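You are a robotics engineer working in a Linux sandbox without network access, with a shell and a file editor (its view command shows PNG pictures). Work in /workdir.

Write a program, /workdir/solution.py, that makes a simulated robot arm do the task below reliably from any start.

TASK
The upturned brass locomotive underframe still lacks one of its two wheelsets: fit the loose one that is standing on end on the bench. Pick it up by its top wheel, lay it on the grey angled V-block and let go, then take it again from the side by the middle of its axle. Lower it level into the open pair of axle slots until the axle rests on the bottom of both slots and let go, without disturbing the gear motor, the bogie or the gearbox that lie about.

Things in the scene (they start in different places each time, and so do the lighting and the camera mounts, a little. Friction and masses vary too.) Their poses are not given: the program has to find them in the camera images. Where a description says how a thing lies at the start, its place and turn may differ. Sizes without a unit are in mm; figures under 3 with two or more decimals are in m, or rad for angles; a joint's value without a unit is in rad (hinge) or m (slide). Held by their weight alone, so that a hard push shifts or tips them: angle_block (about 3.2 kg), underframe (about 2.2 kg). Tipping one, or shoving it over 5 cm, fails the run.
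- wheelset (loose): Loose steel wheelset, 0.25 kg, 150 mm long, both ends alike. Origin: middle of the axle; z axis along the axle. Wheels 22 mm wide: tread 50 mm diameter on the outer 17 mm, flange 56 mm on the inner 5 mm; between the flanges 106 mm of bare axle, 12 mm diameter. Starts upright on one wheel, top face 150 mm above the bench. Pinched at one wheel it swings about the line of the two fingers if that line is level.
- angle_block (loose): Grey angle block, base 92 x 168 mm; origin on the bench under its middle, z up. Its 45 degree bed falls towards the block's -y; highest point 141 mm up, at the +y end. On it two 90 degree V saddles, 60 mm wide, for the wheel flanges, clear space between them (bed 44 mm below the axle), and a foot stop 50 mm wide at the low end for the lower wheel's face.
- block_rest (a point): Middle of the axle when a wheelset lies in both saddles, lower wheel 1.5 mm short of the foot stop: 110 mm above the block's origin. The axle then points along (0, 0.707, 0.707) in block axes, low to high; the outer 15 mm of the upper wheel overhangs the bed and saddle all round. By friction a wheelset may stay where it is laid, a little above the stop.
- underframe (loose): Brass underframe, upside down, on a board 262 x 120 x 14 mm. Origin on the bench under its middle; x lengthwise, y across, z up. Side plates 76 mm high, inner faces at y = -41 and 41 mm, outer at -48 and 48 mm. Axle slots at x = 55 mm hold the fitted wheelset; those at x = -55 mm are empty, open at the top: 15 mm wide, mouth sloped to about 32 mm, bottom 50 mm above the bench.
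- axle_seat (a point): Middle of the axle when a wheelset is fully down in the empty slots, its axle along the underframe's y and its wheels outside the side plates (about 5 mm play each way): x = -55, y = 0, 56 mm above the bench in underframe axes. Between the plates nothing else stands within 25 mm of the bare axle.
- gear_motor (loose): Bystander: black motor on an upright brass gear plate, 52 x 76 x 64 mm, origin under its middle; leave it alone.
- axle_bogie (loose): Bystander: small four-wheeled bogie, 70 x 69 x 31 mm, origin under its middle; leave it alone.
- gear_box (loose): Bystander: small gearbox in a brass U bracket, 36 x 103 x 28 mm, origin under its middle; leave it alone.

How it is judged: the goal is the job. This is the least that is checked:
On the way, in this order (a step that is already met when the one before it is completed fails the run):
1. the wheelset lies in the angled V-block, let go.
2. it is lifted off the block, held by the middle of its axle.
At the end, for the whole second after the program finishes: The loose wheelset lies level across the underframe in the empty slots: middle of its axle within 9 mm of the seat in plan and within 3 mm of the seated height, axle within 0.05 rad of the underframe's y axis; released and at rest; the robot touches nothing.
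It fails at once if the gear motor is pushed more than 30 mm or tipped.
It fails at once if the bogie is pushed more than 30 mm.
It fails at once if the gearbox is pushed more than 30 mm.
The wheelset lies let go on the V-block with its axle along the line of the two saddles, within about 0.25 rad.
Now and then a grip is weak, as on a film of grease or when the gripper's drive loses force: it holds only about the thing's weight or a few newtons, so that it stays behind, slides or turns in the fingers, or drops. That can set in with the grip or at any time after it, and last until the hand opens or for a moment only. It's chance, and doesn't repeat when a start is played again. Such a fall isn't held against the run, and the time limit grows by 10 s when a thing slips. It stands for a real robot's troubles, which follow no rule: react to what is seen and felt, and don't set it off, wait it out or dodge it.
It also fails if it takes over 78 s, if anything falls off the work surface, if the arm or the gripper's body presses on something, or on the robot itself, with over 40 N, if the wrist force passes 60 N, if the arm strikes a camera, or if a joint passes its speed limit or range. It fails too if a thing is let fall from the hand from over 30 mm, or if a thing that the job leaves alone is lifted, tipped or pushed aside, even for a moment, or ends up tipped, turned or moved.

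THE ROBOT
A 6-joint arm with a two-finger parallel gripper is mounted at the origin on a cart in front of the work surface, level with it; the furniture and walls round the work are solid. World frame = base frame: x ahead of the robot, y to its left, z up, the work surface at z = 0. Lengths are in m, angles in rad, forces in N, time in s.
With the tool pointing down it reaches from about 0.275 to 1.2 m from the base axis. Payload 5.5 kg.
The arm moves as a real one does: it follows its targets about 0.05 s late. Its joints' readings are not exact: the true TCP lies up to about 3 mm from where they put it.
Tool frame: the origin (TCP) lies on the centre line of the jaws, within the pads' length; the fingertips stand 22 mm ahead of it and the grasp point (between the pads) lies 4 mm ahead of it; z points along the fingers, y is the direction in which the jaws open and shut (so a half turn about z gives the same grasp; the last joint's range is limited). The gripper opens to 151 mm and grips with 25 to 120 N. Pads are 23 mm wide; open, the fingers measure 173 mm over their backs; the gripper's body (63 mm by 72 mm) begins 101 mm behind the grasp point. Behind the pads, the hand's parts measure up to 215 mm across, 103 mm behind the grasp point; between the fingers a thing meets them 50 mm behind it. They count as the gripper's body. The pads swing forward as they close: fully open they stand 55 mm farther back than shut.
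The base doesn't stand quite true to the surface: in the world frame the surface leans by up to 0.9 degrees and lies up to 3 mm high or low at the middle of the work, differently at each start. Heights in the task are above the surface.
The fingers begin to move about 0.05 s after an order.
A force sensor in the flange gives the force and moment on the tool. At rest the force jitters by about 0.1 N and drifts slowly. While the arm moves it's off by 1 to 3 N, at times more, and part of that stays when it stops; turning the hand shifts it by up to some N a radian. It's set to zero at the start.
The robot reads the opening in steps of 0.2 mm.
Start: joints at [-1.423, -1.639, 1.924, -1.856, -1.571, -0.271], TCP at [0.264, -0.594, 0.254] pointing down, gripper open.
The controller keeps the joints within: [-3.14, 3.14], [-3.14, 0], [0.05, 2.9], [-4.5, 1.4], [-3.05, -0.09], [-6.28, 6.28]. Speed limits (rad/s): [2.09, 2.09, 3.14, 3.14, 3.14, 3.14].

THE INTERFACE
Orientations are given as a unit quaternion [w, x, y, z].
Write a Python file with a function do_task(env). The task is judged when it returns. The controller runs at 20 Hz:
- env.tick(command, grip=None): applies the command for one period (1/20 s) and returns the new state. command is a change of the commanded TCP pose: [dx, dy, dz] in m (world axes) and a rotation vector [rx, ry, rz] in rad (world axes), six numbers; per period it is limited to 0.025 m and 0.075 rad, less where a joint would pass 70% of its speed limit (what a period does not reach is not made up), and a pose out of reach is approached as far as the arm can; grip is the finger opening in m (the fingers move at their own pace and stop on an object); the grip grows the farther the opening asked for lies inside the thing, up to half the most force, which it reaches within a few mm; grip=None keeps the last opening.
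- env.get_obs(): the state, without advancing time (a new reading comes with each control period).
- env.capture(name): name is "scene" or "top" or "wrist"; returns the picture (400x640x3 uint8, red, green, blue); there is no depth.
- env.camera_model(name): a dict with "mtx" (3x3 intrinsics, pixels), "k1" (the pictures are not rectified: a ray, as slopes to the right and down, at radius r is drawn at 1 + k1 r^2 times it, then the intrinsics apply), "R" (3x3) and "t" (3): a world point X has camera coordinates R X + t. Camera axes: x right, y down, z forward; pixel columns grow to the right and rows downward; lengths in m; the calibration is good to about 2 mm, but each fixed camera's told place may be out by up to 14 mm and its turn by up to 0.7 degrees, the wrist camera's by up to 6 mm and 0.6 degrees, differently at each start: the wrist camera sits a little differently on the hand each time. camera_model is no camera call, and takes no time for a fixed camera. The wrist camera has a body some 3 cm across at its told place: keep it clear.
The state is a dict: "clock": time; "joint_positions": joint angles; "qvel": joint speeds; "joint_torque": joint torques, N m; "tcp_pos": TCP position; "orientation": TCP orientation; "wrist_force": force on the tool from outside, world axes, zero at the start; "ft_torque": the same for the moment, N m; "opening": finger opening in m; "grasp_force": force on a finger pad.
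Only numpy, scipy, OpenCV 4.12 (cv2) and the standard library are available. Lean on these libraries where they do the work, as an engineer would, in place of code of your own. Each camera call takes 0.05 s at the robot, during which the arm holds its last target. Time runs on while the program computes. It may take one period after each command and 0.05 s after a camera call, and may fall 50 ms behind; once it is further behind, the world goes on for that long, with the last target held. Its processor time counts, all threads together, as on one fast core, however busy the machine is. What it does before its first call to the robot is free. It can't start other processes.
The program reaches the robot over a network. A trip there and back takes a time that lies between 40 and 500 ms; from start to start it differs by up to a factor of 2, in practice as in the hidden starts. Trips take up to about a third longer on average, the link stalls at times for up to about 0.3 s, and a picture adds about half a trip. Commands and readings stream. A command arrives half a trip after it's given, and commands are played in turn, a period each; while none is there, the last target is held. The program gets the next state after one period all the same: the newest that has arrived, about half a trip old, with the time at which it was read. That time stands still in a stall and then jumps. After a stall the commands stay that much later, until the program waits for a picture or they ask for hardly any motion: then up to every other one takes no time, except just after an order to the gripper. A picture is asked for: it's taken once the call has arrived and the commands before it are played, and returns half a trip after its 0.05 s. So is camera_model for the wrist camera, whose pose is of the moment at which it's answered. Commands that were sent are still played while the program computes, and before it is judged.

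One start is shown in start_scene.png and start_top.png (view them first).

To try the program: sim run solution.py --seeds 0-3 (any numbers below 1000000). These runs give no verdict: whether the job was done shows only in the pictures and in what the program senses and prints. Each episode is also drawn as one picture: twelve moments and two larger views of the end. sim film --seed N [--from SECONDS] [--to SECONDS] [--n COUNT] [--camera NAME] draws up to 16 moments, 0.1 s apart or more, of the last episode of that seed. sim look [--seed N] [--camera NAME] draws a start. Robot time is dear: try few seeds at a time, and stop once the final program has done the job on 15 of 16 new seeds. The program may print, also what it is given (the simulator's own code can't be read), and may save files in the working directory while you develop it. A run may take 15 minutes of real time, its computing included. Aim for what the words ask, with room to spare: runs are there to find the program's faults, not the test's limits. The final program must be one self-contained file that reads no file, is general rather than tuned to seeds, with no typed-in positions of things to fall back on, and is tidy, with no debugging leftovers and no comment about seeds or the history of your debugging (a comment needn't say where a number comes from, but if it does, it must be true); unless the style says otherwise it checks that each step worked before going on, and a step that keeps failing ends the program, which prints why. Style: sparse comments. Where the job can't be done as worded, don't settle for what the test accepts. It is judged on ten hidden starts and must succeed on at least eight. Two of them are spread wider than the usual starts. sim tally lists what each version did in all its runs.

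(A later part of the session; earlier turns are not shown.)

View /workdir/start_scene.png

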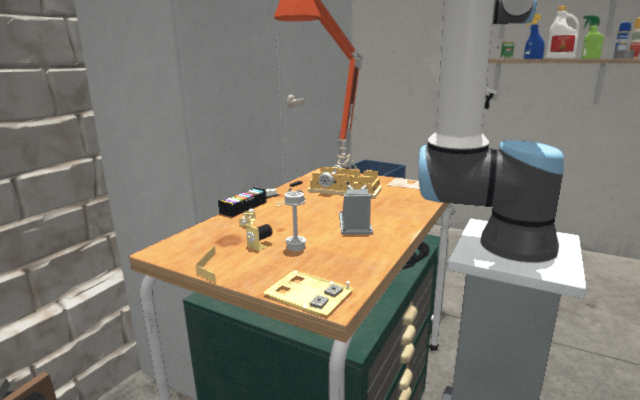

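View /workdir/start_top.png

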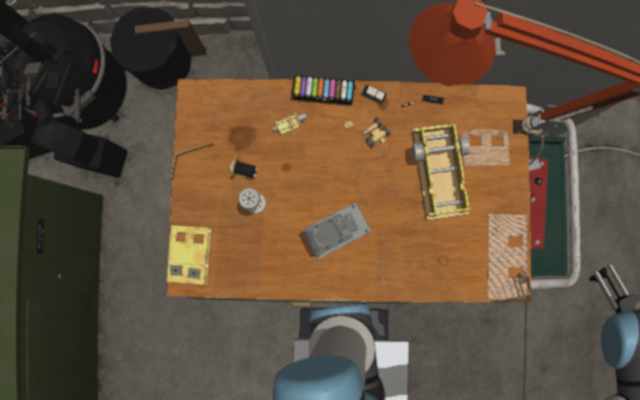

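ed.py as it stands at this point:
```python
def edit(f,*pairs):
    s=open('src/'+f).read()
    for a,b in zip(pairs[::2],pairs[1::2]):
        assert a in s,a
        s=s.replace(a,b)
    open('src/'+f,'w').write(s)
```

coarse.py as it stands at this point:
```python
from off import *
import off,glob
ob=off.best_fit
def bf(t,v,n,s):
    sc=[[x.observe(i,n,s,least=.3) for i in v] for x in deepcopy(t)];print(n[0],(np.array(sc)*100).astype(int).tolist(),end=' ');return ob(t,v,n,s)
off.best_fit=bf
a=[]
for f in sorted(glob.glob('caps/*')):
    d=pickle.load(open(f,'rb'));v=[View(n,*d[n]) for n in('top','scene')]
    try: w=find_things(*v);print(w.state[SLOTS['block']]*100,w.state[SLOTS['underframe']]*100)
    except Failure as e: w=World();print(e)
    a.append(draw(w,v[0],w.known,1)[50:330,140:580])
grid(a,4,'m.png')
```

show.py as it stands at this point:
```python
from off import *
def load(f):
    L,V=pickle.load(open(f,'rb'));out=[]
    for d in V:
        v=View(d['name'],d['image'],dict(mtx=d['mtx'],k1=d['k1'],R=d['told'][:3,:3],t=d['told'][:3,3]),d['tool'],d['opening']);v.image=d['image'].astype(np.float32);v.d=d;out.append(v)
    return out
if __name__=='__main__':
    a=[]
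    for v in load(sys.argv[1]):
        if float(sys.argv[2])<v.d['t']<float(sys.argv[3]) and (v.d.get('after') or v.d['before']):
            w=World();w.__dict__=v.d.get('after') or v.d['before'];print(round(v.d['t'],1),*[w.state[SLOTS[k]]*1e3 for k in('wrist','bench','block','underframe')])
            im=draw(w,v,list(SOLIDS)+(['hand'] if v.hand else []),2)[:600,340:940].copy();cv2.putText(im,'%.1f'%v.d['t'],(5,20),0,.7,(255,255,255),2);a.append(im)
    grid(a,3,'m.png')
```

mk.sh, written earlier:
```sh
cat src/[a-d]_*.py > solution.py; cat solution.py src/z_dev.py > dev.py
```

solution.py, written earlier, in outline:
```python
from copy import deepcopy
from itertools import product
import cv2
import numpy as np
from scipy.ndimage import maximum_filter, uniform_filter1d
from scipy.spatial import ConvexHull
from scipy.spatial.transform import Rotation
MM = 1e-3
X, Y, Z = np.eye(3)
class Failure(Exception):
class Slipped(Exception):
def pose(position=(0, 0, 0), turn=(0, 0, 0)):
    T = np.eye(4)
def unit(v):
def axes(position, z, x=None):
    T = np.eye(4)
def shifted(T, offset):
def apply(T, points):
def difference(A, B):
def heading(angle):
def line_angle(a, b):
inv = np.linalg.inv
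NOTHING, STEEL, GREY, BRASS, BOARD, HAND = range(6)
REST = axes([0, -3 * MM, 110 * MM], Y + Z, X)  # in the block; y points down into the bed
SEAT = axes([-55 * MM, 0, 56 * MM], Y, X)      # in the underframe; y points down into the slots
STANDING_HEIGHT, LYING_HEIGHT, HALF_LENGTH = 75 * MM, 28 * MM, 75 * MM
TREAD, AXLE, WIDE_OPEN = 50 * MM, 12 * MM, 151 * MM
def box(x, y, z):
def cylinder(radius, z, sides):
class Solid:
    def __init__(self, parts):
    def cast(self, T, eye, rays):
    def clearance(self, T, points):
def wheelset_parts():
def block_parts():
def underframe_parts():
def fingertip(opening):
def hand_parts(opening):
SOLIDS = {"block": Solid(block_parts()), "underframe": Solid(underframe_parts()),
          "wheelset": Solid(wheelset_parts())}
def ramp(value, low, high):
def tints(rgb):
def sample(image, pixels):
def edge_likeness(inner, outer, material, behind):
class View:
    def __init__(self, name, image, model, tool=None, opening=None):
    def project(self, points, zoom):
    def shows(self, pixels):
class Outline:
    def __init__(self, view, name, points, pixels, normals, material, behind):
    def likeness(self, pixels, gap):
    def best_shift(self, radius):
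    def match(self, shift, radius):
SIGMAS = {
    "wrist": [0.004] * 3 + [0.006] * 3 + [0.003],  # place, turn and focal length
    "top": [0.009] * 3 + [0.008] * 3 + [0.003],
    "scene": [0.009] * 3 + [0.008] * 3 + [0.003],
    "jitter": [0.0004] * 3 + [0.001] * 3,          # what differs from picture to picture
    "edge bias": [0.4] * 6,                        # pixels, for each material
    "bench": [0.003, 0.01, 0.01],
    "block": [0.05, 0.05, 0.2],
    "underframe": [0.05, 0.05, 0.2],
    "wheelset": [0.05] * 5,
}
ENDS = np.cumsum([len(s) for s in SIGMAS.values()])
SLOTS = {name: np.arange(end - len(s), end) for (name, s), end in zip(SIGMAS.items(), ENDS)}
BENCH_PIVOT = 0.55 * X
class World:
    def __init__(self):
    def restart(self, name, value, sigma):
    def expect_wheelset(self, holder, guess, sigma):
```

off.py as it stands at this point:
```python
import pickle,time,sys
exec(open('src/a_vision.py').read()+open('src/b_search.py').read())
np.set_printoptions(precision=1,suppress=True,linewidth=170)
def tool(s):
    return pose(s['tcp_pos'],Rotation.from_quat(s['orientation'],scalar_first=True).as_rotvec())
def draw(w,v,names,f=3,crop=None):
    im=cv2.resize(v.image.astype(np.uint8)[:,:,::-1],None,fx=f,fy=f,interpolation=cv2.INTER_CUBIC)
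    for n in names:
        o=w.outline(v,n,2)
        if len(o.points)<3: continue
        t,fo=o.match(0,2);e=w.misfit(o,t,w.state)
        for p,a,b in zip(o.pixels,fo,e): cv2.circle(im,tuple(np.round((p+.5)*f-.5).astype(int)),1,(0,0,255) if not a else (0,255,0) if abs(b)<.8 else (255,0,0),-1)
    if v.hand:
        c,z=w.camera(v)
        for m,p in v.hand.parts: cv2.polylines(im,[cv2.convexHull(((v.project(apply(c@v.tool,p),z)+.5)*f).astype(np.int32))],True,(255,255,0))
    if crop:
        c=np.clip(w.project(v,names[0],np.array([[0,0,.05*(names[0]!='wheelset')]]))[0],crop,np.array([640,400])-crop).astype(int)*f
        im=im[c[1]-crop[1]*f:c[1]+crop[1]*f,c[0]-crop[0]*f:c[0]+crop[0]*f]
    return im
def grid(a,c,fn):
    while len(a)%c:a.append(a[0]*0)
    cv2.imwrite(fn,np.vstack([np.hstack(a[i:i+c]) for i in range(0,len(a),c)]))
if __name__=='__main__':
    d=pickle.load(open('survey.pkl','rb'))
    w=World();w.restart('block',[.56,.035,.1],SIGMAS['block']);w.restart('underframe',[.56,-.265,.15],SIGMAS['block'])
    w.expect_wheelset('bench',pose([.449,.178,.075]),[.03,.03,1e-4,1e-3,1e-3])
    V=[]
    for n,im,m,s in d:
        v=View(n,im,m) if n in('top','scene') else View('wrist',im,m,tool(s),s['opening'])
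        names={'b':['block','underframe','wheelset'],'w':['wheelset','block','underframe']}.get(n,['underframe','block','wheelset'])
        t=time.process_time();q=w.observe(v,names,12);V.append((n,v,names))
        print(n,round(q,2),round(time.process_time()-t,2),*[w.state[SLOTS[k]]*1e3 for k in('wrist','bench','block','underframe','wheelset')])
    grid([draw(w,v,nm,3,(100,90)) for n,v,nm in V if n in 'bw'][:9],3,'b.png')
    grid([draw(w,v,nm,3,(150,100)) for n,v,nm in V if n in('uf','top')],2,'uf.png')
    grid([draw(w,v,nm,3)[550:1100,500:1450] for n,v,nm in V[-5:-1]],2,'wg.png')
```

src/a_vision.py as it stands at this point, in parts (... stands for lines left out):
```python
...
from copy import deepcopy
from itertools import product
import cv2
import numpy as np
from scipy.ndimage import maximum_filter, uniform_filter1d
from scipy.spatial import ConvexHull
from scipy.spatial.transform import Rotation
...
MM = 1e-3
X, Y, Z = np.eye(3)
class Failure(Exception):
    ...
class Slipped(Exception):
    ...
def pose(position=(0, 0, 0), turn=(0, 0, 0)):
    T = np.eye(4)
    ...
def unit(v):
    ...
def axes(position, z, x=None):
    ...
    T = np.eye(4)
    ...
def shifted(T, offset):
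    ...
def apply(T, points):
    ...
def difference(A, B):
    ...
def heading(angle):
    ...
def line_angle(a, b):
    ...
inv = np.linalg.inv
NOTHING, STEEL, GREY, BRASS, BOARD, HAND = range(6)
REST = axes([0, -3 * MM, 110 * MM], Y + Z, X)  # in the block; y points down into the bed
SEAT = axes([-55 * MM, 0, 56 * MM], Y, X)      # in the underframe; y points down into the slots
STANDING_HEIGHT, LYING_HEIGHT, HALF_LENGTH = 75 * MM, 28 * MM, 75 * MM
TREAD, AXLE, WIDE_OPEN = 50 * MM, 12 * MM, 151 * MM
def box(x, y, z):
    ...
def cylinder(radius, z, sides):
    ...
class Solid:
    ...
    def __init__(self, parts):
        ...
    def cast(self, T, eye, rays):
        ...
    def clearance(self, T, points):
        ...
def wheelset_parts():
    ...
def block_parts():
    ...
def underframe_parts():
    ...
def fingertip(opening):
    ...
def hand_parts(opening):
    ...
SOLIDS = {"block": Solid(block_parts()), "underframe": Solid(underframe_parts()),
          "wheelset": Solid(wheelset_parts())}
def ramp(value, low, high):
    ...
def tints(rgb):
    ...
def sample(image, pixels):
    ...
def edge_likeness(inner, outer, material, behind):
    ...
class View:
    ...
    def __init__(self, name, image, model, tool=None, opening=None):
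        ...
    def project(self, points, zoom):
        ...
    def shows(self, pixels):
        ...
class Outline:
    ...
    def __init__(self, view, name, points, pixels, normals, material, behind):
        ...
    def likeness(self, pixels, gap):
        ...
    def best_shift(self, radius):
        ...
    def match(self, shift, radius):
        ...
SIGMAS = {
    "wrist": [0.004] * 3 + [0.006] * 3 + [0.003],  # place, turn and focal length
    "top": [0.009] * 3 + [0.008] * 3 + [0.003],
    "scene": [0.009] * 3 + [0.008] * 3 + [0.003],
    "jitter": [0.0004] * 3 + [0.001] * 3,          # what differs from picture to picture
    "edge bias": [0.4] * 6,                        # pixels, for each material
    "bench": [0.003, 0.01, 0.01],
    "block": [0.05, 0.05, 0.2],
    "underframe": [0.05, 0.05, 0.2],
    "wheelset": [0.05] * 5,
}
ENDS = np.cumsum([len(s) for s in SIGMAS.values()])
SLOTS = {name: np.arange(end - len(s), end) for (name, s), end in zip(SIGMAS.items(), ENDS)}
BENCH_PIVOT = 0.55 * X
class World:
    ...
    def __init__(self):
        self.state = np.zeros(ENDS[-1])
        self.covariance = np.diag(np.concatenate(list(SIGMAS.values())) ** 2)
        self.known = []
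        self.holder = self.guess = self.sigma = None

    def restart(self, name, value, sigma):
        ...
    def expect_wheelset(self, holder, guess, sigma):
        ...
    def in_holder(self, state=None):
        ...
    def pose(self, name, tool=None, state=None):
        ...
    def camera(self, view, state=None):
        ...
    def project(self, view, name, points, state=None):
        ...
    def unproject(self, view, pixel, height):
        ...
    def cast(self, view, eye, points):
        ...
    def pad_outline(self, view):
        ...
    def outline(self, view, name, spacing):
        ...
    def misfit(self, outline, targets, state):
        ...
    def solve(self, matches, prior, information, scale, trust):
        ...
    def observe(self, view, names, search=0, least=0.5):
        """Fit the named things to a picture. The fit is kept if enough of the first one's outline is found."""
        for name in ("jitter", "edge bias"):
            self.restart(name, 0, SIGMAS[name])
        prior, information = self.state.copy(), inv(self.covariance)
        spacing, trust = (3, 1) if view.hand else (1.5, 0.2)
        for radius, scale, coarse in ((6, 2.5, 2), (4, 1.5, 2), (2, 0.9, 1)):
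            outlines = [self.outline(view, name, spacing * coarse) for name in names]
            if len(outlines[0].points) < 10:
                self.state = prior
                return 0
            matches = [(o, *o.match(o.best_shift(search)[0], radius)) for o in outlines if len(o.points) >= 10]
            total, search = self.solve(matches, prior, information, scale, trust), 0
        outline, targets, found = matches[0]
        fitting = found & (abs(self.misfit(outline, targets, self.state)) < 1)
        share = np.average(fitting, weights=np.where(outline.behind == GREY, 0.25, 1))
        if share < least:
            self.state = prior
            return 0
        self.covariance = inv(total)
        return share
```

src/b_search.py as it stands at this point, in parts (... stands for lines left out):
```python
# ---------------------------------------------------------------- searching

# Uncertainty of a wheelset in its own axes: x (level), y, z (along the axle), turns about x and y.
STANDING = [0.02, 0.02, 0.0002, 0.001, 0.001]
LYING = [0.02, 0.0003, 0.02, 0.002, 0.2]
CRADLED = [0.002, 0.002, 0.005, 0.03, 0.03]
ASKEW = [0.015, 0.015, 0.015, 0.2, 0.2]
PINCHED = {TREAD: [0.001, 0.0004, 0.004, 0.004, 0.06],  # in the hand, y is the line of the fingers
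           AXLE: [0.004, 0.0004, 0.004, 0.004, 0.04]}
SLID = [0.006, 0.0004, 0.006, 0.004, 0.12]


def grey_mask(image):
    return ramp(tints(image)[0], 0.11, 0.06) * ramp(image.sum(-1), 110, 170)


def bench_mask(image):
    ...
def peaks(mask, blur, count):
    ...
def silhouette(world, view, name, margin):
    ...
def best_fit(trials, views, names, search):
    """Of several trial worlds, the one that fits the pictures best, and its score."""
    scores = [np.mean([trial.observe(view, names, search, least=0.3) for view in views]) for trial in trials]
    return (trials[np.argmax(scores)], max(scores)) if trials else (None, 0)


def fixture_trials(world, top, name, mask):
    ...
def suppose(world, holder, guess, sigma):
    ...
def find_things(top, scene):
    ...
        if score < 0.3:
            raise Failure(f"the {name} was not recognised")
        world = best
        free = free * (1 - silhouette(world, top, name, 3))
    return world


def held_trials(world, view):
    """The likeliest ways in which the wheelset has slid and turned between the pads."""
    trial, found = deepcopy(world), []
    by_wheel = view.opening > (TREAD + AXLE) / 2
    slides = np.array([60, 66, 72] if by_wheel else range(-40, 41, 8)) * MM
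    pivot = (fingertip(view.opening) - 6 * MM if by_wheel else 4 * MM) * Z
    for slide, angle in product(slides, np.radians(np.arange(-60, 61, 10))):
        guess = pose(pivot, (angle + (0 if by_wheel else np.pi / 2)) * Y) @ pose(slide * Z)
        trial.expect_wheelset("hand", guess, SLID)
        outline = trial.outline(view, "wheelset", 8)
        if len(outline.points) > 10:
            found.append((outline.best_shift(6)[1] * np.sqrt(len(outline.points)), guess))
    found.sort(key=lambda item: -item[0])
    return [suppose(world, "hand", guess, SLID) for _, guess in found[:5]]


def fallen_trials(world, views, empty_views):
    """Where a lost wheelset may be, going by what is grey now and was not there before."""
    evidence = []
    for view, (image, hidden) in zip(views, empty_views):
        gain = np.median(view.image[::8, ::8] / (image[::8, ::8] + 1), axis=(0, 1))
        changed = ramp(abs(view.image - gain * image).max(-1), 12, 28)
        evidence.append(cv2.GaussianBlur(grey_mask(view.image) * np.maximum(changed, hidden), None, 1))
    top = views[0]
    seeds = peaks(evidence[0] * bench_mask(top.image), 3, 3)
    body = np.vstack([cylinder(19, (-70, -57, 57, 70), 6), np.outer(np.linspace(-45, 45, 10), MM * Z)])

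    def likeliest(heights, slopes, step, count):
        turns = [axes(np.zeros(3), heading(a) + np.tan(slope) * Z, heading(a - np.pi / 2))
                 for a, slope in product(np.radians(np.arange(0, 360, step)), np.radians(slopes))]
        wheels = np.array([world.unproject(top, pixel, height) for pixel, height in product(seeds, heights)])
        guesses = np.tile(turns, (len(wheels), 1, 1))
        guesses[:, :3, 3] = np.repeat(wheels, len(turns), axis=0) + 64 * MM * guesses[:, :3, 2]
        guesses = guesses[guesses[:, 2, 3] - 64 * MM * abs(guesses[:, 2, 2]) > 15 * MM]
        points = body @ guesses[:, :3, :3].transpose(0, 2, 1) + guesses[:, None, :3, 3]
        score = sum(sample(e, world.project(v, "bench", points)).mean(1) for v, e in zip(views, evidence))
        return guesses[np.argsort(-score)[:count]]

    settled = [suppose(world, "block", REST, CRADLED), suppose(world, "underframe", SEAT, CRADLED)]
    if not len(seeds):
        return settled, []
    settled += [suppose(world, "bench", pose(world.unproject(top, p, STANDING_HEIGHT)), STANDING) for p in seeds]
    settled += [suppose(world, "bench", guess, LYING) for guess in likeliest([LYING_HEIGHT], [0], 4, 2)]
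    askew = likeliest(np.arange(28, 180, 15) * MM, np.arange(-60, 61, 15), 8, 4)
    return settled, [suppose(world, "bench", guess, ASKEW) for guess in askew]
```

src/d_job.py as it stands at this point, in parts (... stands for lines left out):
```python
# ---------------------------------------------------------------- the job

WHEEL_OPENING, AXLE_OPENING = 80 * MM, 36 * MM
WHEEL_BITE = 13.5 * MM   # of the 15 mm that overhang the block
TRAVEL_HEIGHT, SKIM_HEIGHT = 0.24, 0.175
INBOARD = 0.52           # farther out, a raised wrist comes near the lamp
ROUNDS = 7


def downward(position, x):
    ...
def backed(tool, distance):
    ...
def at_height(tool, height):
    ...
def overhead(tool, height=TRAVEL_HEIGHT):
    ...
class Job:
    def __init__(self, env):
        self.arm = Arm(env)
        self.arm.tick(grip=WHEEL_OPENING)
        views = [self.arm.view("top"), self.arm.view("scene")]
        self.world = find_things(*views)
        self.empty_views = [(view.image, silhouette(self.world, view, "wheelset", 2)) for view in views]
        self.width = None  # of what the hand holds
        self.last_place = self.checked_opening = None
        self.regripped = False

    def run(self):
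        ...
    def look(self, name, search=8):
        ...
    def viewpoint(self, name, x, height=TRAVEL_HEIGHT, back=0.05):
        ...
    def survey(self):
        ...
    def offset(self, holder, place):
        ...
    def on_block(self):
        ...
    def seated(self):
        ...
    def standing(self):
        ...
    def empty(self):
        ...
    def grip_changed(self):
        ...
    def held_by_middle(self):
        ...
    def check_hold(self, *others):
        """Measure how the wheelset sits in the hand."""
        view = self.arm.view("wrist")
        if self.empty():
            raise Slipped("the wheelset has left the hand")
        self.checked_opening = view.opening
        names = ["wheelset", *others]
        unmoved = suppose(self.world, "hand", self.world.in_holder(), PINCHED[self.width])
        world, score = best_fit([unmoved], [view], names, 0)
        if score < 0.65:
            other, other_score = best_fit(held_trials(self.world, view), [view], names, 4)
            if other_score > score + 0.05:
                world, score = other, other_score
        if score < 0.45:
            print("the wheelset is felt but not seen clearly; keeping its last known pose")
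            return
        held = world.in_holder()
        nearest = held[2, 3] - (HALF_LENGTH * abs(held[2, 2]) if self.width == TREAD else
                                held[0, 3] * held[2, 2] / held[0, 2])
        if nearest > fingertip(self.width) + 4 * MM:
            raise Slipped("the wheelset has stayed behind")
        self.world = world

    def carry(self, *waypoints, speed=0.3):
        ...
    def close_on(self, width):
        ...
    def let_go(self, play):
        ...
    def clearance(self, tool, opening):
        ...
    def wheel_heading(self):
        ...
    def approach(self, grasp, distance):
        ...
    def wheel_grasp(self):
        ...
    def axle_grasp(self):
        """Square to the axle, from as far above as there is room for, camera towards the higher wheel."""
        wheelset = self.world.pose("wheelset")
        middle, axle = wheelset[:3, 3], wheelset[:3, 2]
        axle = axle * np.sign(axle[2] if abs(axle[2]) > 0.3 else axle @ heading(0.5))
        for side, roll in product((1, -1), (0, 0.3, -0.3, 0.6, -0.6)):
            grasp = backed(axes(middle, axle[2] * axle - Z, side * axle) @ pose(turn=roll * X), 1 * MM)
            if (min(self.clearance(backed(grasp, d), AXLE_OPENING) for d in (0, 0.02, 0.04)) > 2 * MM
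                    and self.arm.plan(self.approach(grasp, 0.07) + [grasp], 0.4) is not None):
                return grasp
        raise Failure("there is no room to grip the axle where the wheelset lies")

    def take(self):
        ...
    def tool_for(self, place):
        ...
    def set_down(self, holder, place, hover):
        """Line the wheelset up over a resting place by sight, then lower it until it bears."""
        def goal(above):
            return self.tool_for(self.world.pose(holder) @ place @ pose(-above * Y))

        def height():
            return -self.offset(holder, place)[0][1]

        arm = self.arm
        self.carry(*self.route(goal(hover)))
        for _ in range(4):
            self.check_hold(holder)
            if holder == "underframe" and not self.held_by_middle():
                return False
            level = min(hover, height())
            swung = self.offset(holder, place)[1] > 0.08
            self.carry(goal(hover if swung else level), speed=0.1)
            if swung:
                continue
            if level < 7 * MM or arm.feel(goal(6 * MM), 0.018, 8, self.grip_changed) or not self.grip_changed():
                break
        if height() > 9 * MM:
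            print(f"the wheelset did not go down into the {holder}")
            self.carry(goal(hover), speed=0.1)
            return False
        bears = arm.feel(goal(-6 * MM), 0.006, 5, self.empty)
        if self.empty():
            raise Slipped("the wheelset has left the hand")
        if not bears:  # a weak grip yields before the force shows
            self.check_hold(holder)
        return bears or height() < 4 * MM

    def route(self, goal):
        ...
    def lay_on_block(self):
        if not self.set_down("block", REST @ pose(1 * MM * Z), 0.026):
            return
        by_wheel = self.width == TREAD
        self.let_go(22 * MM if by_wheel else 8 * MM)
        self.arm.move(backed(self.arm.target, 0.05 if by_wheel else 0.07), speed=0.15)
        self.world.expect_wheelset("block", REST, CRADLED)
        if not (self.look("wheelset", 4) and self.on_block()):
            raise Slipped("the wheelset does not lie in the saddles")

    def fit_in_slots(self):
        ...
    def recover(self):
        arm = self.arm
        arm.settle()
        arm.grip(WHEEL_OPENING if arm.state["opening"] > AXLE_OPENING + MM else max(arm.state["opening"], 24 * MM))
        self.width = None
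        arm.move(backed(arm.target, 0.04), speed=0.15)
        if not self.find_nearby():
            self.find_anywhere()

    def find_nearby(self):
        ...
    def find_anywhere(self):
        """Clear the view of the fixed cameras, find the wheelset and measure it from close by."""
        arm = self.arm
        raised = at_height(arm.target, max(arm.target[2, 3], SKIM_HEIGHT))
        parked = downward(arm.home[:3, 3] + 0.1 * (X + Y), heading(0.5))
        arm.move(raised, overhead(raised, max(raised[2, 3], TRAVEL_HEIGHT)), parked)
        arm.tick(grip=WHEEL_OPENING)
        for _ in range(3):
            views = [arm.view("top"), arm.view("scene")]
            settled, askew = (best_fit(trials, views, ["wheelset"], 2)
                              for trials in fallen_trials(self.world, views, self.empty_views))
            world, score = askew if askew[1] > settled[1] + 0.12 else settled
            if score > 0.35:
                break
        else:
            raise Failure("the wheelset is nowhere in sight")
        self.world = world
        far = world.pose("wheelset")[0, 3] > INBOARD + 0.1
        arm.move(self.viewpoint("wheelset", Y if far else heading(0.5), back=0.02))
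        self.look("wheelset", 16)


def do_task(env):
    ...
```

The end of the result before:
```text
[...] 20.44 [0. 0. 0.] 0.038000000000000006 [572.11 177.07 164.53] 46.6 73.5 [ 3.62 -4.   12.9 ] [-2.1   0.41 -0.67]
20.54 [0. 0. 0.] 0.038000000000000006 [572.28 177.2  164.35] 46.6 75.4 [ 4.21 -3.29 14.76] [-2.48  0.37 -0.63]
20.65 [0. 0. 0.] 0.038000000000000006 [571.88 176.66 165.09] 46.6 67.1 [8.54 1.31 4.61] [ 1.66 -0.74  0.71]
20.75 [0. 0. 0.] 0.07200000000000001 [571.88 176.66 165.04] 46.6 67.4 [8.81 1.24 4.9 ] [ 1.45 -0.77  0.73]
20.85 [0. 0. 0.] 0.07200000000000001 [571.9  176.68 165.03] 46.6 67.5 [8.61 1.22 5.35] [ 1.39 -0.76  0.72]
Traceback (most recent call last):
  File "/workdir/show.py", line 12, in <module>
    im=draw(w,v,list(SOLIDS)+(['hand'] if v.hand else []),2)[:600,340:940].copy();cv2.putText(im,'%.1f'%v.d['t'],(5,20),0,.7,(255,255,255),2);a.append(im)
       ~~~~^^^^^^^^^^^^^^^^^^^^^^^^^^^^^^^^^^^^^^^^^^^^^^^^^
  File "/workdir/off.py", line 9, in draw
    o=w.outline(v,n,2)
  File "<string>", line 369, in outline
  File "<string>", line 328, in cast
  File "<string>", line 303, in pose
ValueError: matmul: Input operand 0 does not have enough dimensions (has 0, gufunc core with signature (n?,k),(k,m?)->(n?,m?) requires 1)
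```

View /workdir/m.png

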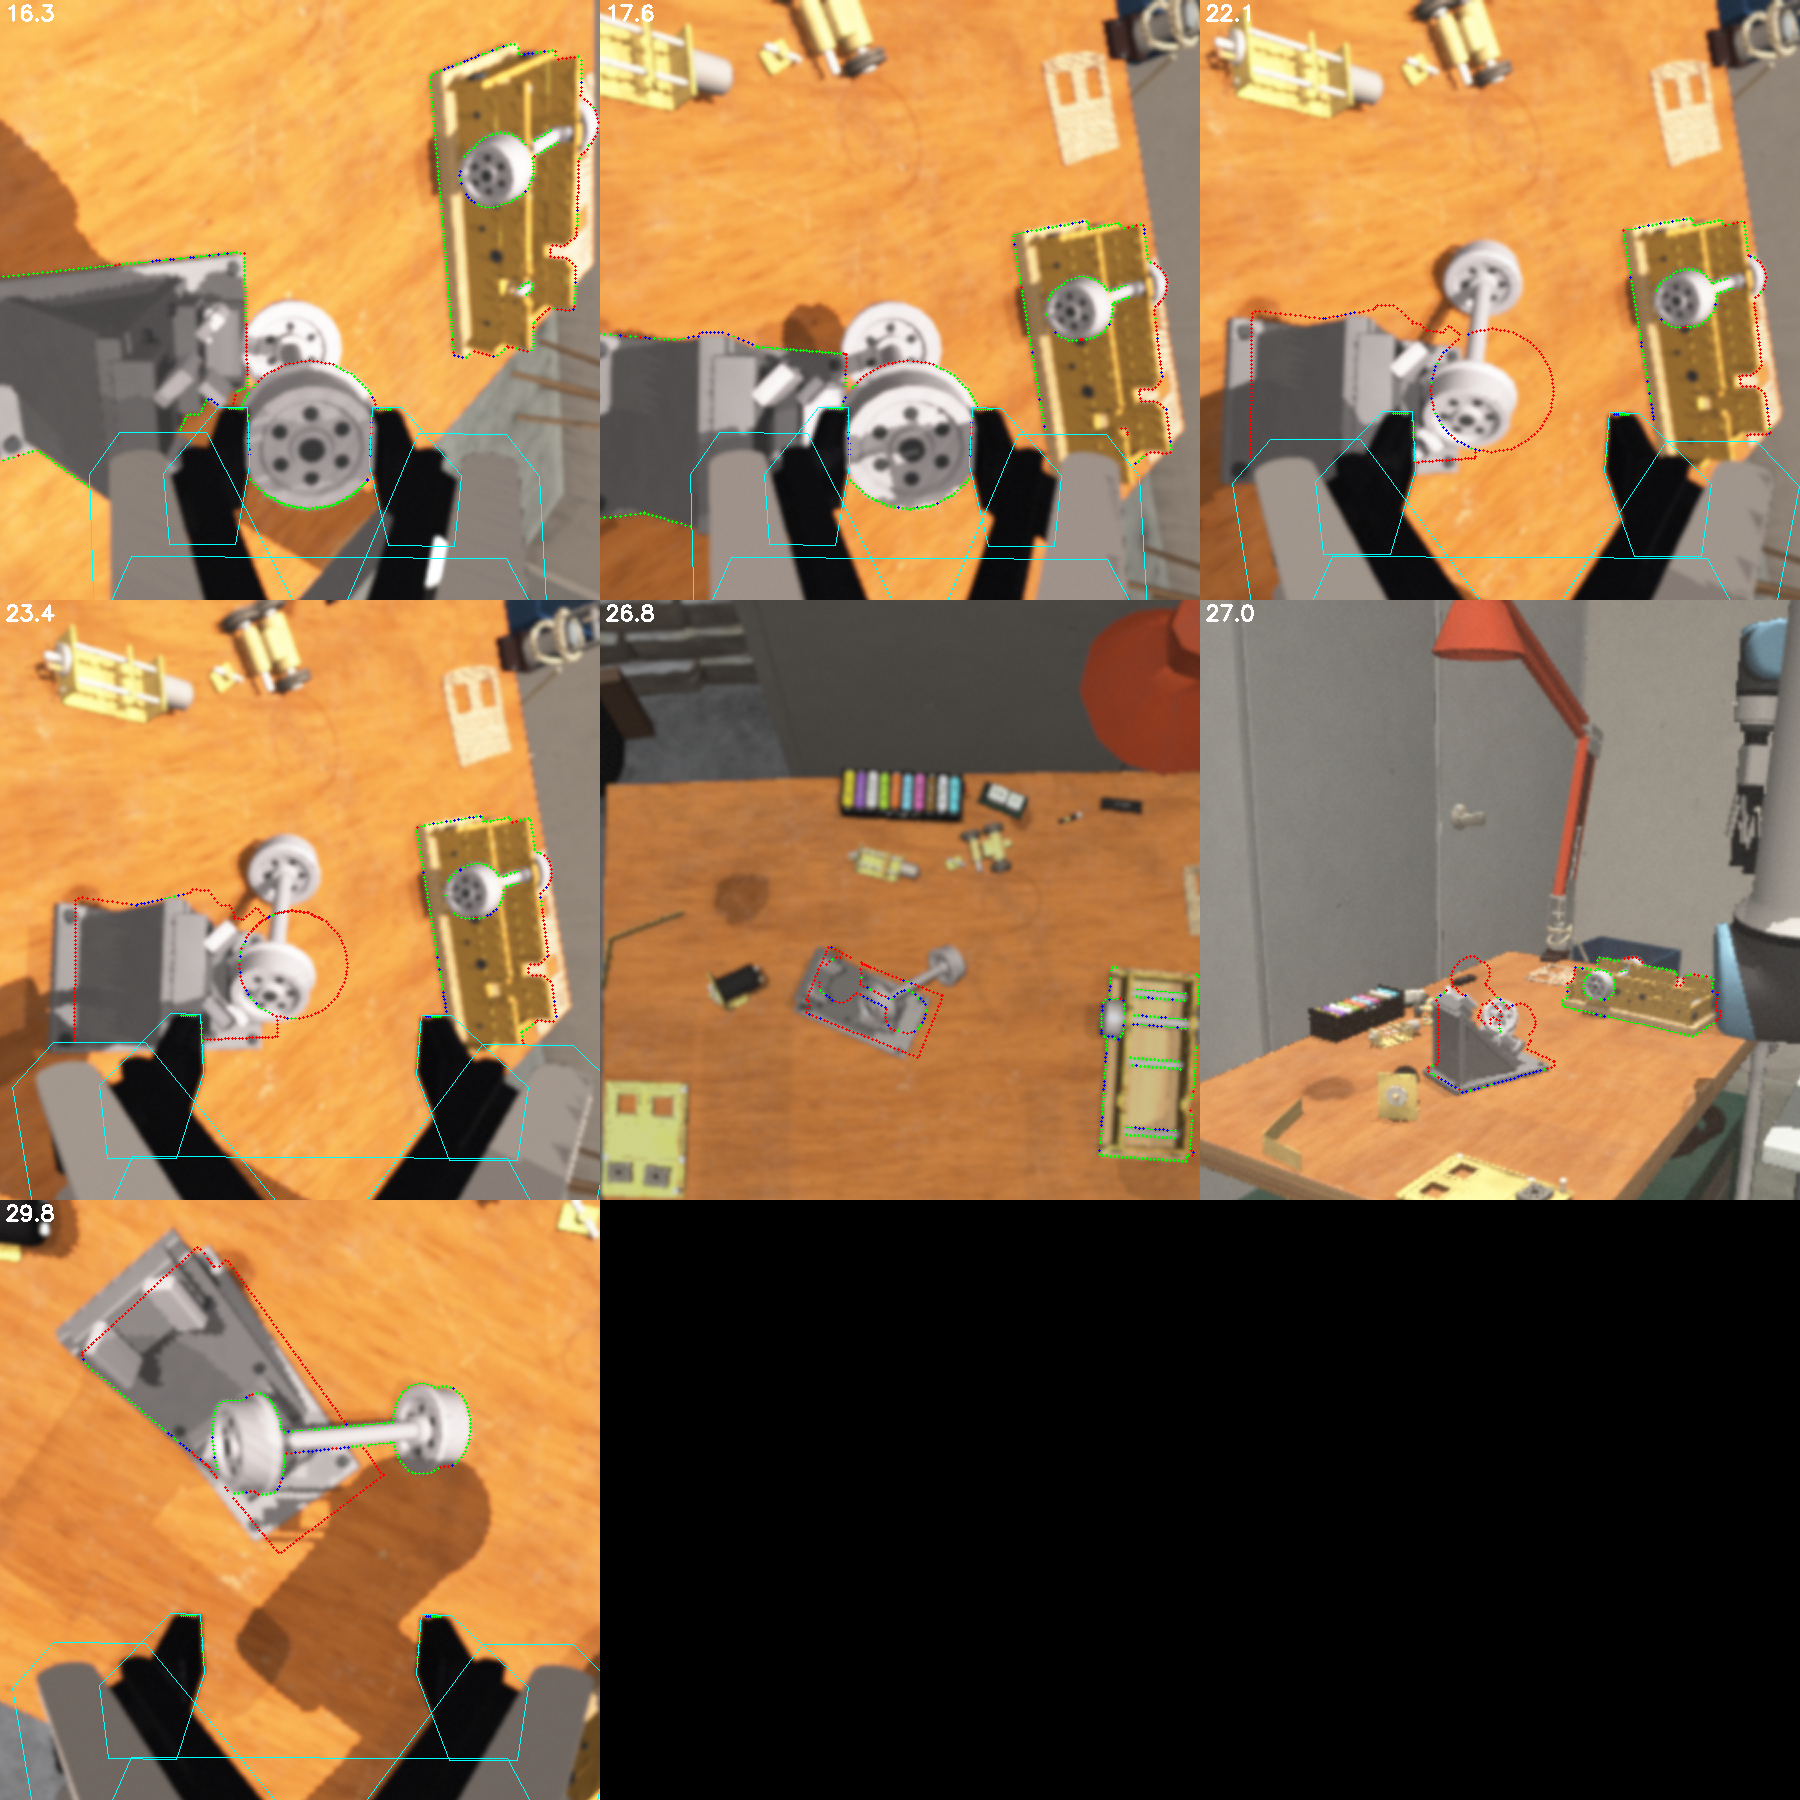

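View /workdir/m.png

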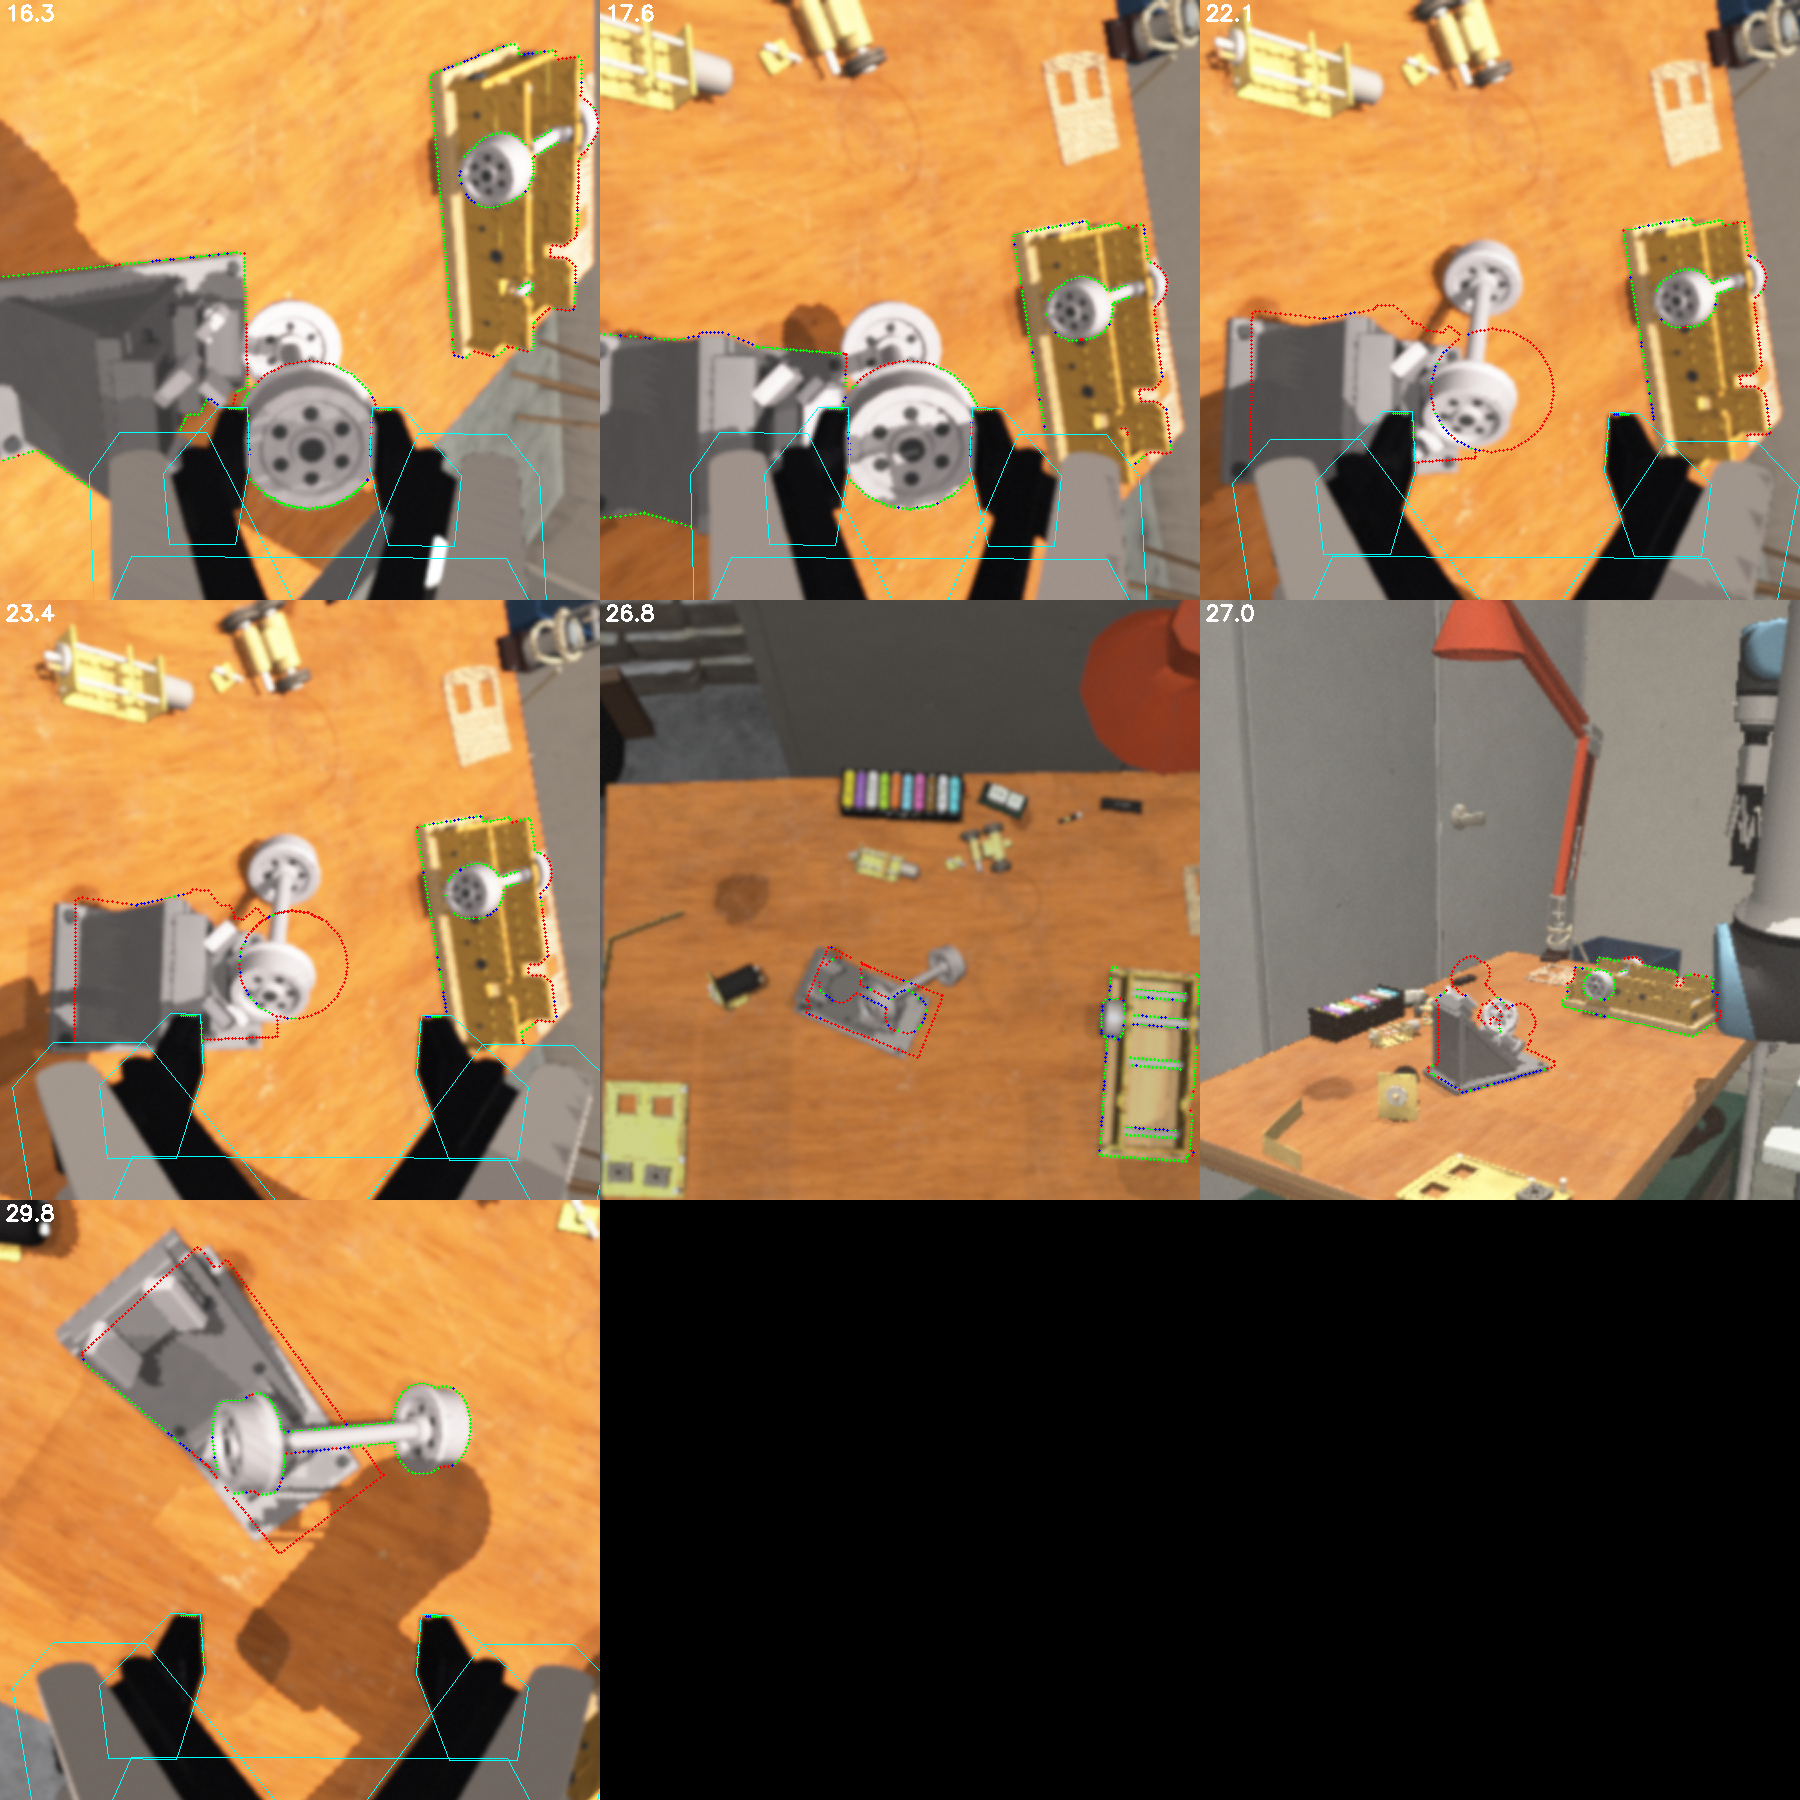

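```bash
cd /workdir; python3 - <<'E'
from ed import edit
edit('a_vision.py','''        share = np.average(fitting, weights=np.where(outline.behind == GREY, 0.25, 1))
''','''        weights = np.where(outline.behind == GREY, 0.25, 1)
        share = np.average(fitting, weights=weights)
''','''        self.covariance = inv(total)
''','''        self.covariance = inv(total)
        self.support += (share - 0.3) * weights.sum()
''','''        self.known = []
''','''        self.known = []
        self.support = 0  # grows with the length of outline that fits
''')
edit('b_search.py','''its score."""
''','''the share of outline that fits."""
''','''    return (trials[np.argmax(scores)], max(scores)) if trials else (None, 0)''','''    return max(zip(trials, scores), key=lambda pair: pair[0].support, default=(None, 0))''',
'[0.001, 0.0004, 0.004, 0.004, 0.06]','[0.001, 0.003, 0.004, 0.05, 0.05]',
'SLID = [0.006, 0.0004, 0.006, 0.004, 0.12]','SLID = {TREAD: [0.006, 0.006, 0.006, 0.1, 0.1], AXLE: [0.006, 0.0004, 0.006, 0.004, 0.12]}')
s=open('src/b_search.py').read()
a=s.index('def held_trials');b=s.index('def fallen_trials')
s=s[:a]+'''def held_trials(world, view, width):
    """The likeliest ways in which the wheelset has slid and turned between the pads."""
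    swings = np.radians(np.arange(-60, 61, 10))
    if width == TREAD:
        guesses = [pose(12 * MM * Z, (sag, swing, 0)) @ pose(slide * MM * Z)
                   for sag, swing, slide in product((-0.2, -0.1, 0, 0.1, 0.2), swings / 2, (67, 75))]
    else:
        guesses = [pose(6 * MM * Z, (swing + np.pi / 2) * Y) @ pose(slide * MM * Z)
                   for swing, slide in product(swings, range(-40, 41, 8))]
    trial, found = deepcopy(world), []
    for guess in guesses:
        trial.expect_wheelset("hand", guess, SLID[width])
        outline = trial.outline(view, "wheelset", 8)
        if len(outline.points) > 10:
            found.append((outline.best_shift(6)[1] * np.sqrt(len(outline.points)), guess))
    found.sort(key=lambda item: -item[0])
    return [suppose(world, "hand", guess, SLID[width]) for _, guess in found[:5]]


'''+s[b:]
open('src/b_search.py','w').write(s)
edit('d_job.py','''held_trials(self.world, view), [view], names, 4)
            if other_score > score + 0.05:''','''held_trials(self.world, view, self.width), [view], names, 4)
            if other_score > score and other.support > world.support + 5:''',
'''        if height() > 9 * MM:
''','''        if height() > 9 * MM:
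''',
'''        return bears or height() < 4 * MM
''','''        return height() < (9 if bears and holder == "underframe" else 4.5) * MM
''',
'''        if not self.set_down("block", REST @ pose(1 * MM * Z), 0.026):
            return
''','''        if not self.set_down("block", REST @ pose(self.uphill * Z), 0.026):
            self.uphill = 4 * MM  # it has most likely caught on the foot stop
            return
''','''        self.regripped = False
''','''        self.regripped = False
        self.uphill = 1 * MM
''',
'''        if height() > 9 * MM:
            print(f"the wheelset did not go down into the {holder}")
            self.carry(goal(hover), speed=0.1)
            return False
        bears = arm.feel(goal(-6 * MM), 0.006, 5, self.empty)
        if self.empty():
            raise Slipped("the wheelset has left the hand")
        if not bears:  # a weak grip yields before the force shows
            self.check_hold(holder)
        return height() < (9 if bears and holder == "underframe" else 4.5) * MM
''','''        bears = height() > 9 * MM or arm.feel(goal(-6 * MM), 0.006, 5, self.empty)
        if not bears:  # a weak grip yields before the force shows
            arm.settle()
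            self.check_hold(holder)
        if height() < (8 if bears and holder == "underframe" else 4.5) * MM:
            return True
        print(f"the wheelset did not go down into the {holder}")
        self.carry(goal(hover), speed=0.1)
        return False
''',
'''        arm.move(backed(arm.target, 0.04), speed=0.15)
''','''        arm.move(backed(arm.target, 0.04), speed=0.15)
        for name in ("block", "underframe"):  # a falling wheelset may have nudged them
            self.world.covariance[SLOTS[name], SLOTS[name]] += np.square([0.002, 0.002, 0.02])
''','''["wheelset"], 2)''','''["wheelset"], 2)''',
'''        for side, roll in product((1, -1), (0, 0.3, -0.3, 0.6, -0.6)):
            grasp = backed(axes(middle, axle[2] * axle - Z, side * axle) @ pose(turn=roll * X), 1 * MM)
''','''        for slide, depth, side, roll in product((0, 8, -8, 20, -20), (1, 10), (1, -1), (0, 0.3, -0.3, 0.6, -0.6)):
            square = axes(middle + slide * MM * axle, axle[2] * axle - Z, side * axle)
            grasp = backed(square @ pose(turn=roll * X), depth * MM)
''','80 * MM, 36 * MM','80 * MM, 32 * MM')
E
sh mk.sh; python3 coarse.py | cut -c1-200 | grep -c wheelset
sed -i 's/^    for n in names:/    for n in names*(v.hand is not None or w.holder!="hand"):/' off.py; python3 show.py log_81657.pkl 27 40 >/dev/null
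cat > room.py <<'E'
from show import load
from solution import *
import pickle,sys,time
np.set_printoptions(precision=2,suppress=True)
def W(d):
    w=World();w.__dict__.update(d);return w
for f in['log_73987.pkl','log_81657.pkl']:
    V=load(f);L,_=pickle.load(open(f,'rb'))
    j=Job.__new__(Job);j.world=W(V[-1].d['after']);j.arm=a=Arm.__new__(Arm);a.state=L[-1][2];a.target=a.measured()
    if '739' in f:
        j.world.restart('block',j.world.state[SLOTS['block']],SIGMAS['block']);print(j.world.observe(V[-1],['block'],20))
    t=time.time();g=j.axle_grasp();print(time.time()-t,inv(g)@j.world.pose('wheelset')[:,3]*1e3,g[:3,2],j.clearance(g,.032))
    for v in V:
        if abs(v.d['t']-(16.3 if '739' in f else 28.1))<.4:
            wd=TREAD if '739' in f else AXLE;w=W(v.d['before'])
            for tr in[[suppose(w,'hand',w.in_holder(),PINCHED[wd])],held_trials(w,v,wd)]:
                b,s=best_fit(tr,[v],['wheelset','block'],4*(len(tr)>1));print(s,b.support,b.in_holder()[:3,3]*1e3,b.in_holder()[:3,2])
E
python3 room.py
```

View /workdir/m.png

```text
14
0.9455782312925171
0.014953851699829102 [  -0.    0.    1. 1000.] [-0.23  0.38 -0.9 ] 0.003270407297079836
0.9694656488549618 43.849999999999994 [ 0.06 -4.41 82.97] [-0.01  0.06 -1.  ]
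0.967741935483871 46.574999999999996 [ 0.39 -4.64 82.36] [ 0.01 -0.07  1.  ]
0.02739095687866211 [   0.    0.   10. 1000.] [ 0.17  0.4  -0.9 ] 0.0041258178083663005
0.6621621621621622 20.1 [-4.98 -0.47  5.71] [ 1.   -0.    0.04]
0.5963302752293578 8.075 [-32.02  -0.95   8.73] [ 1.   -0.   -0.09]
```

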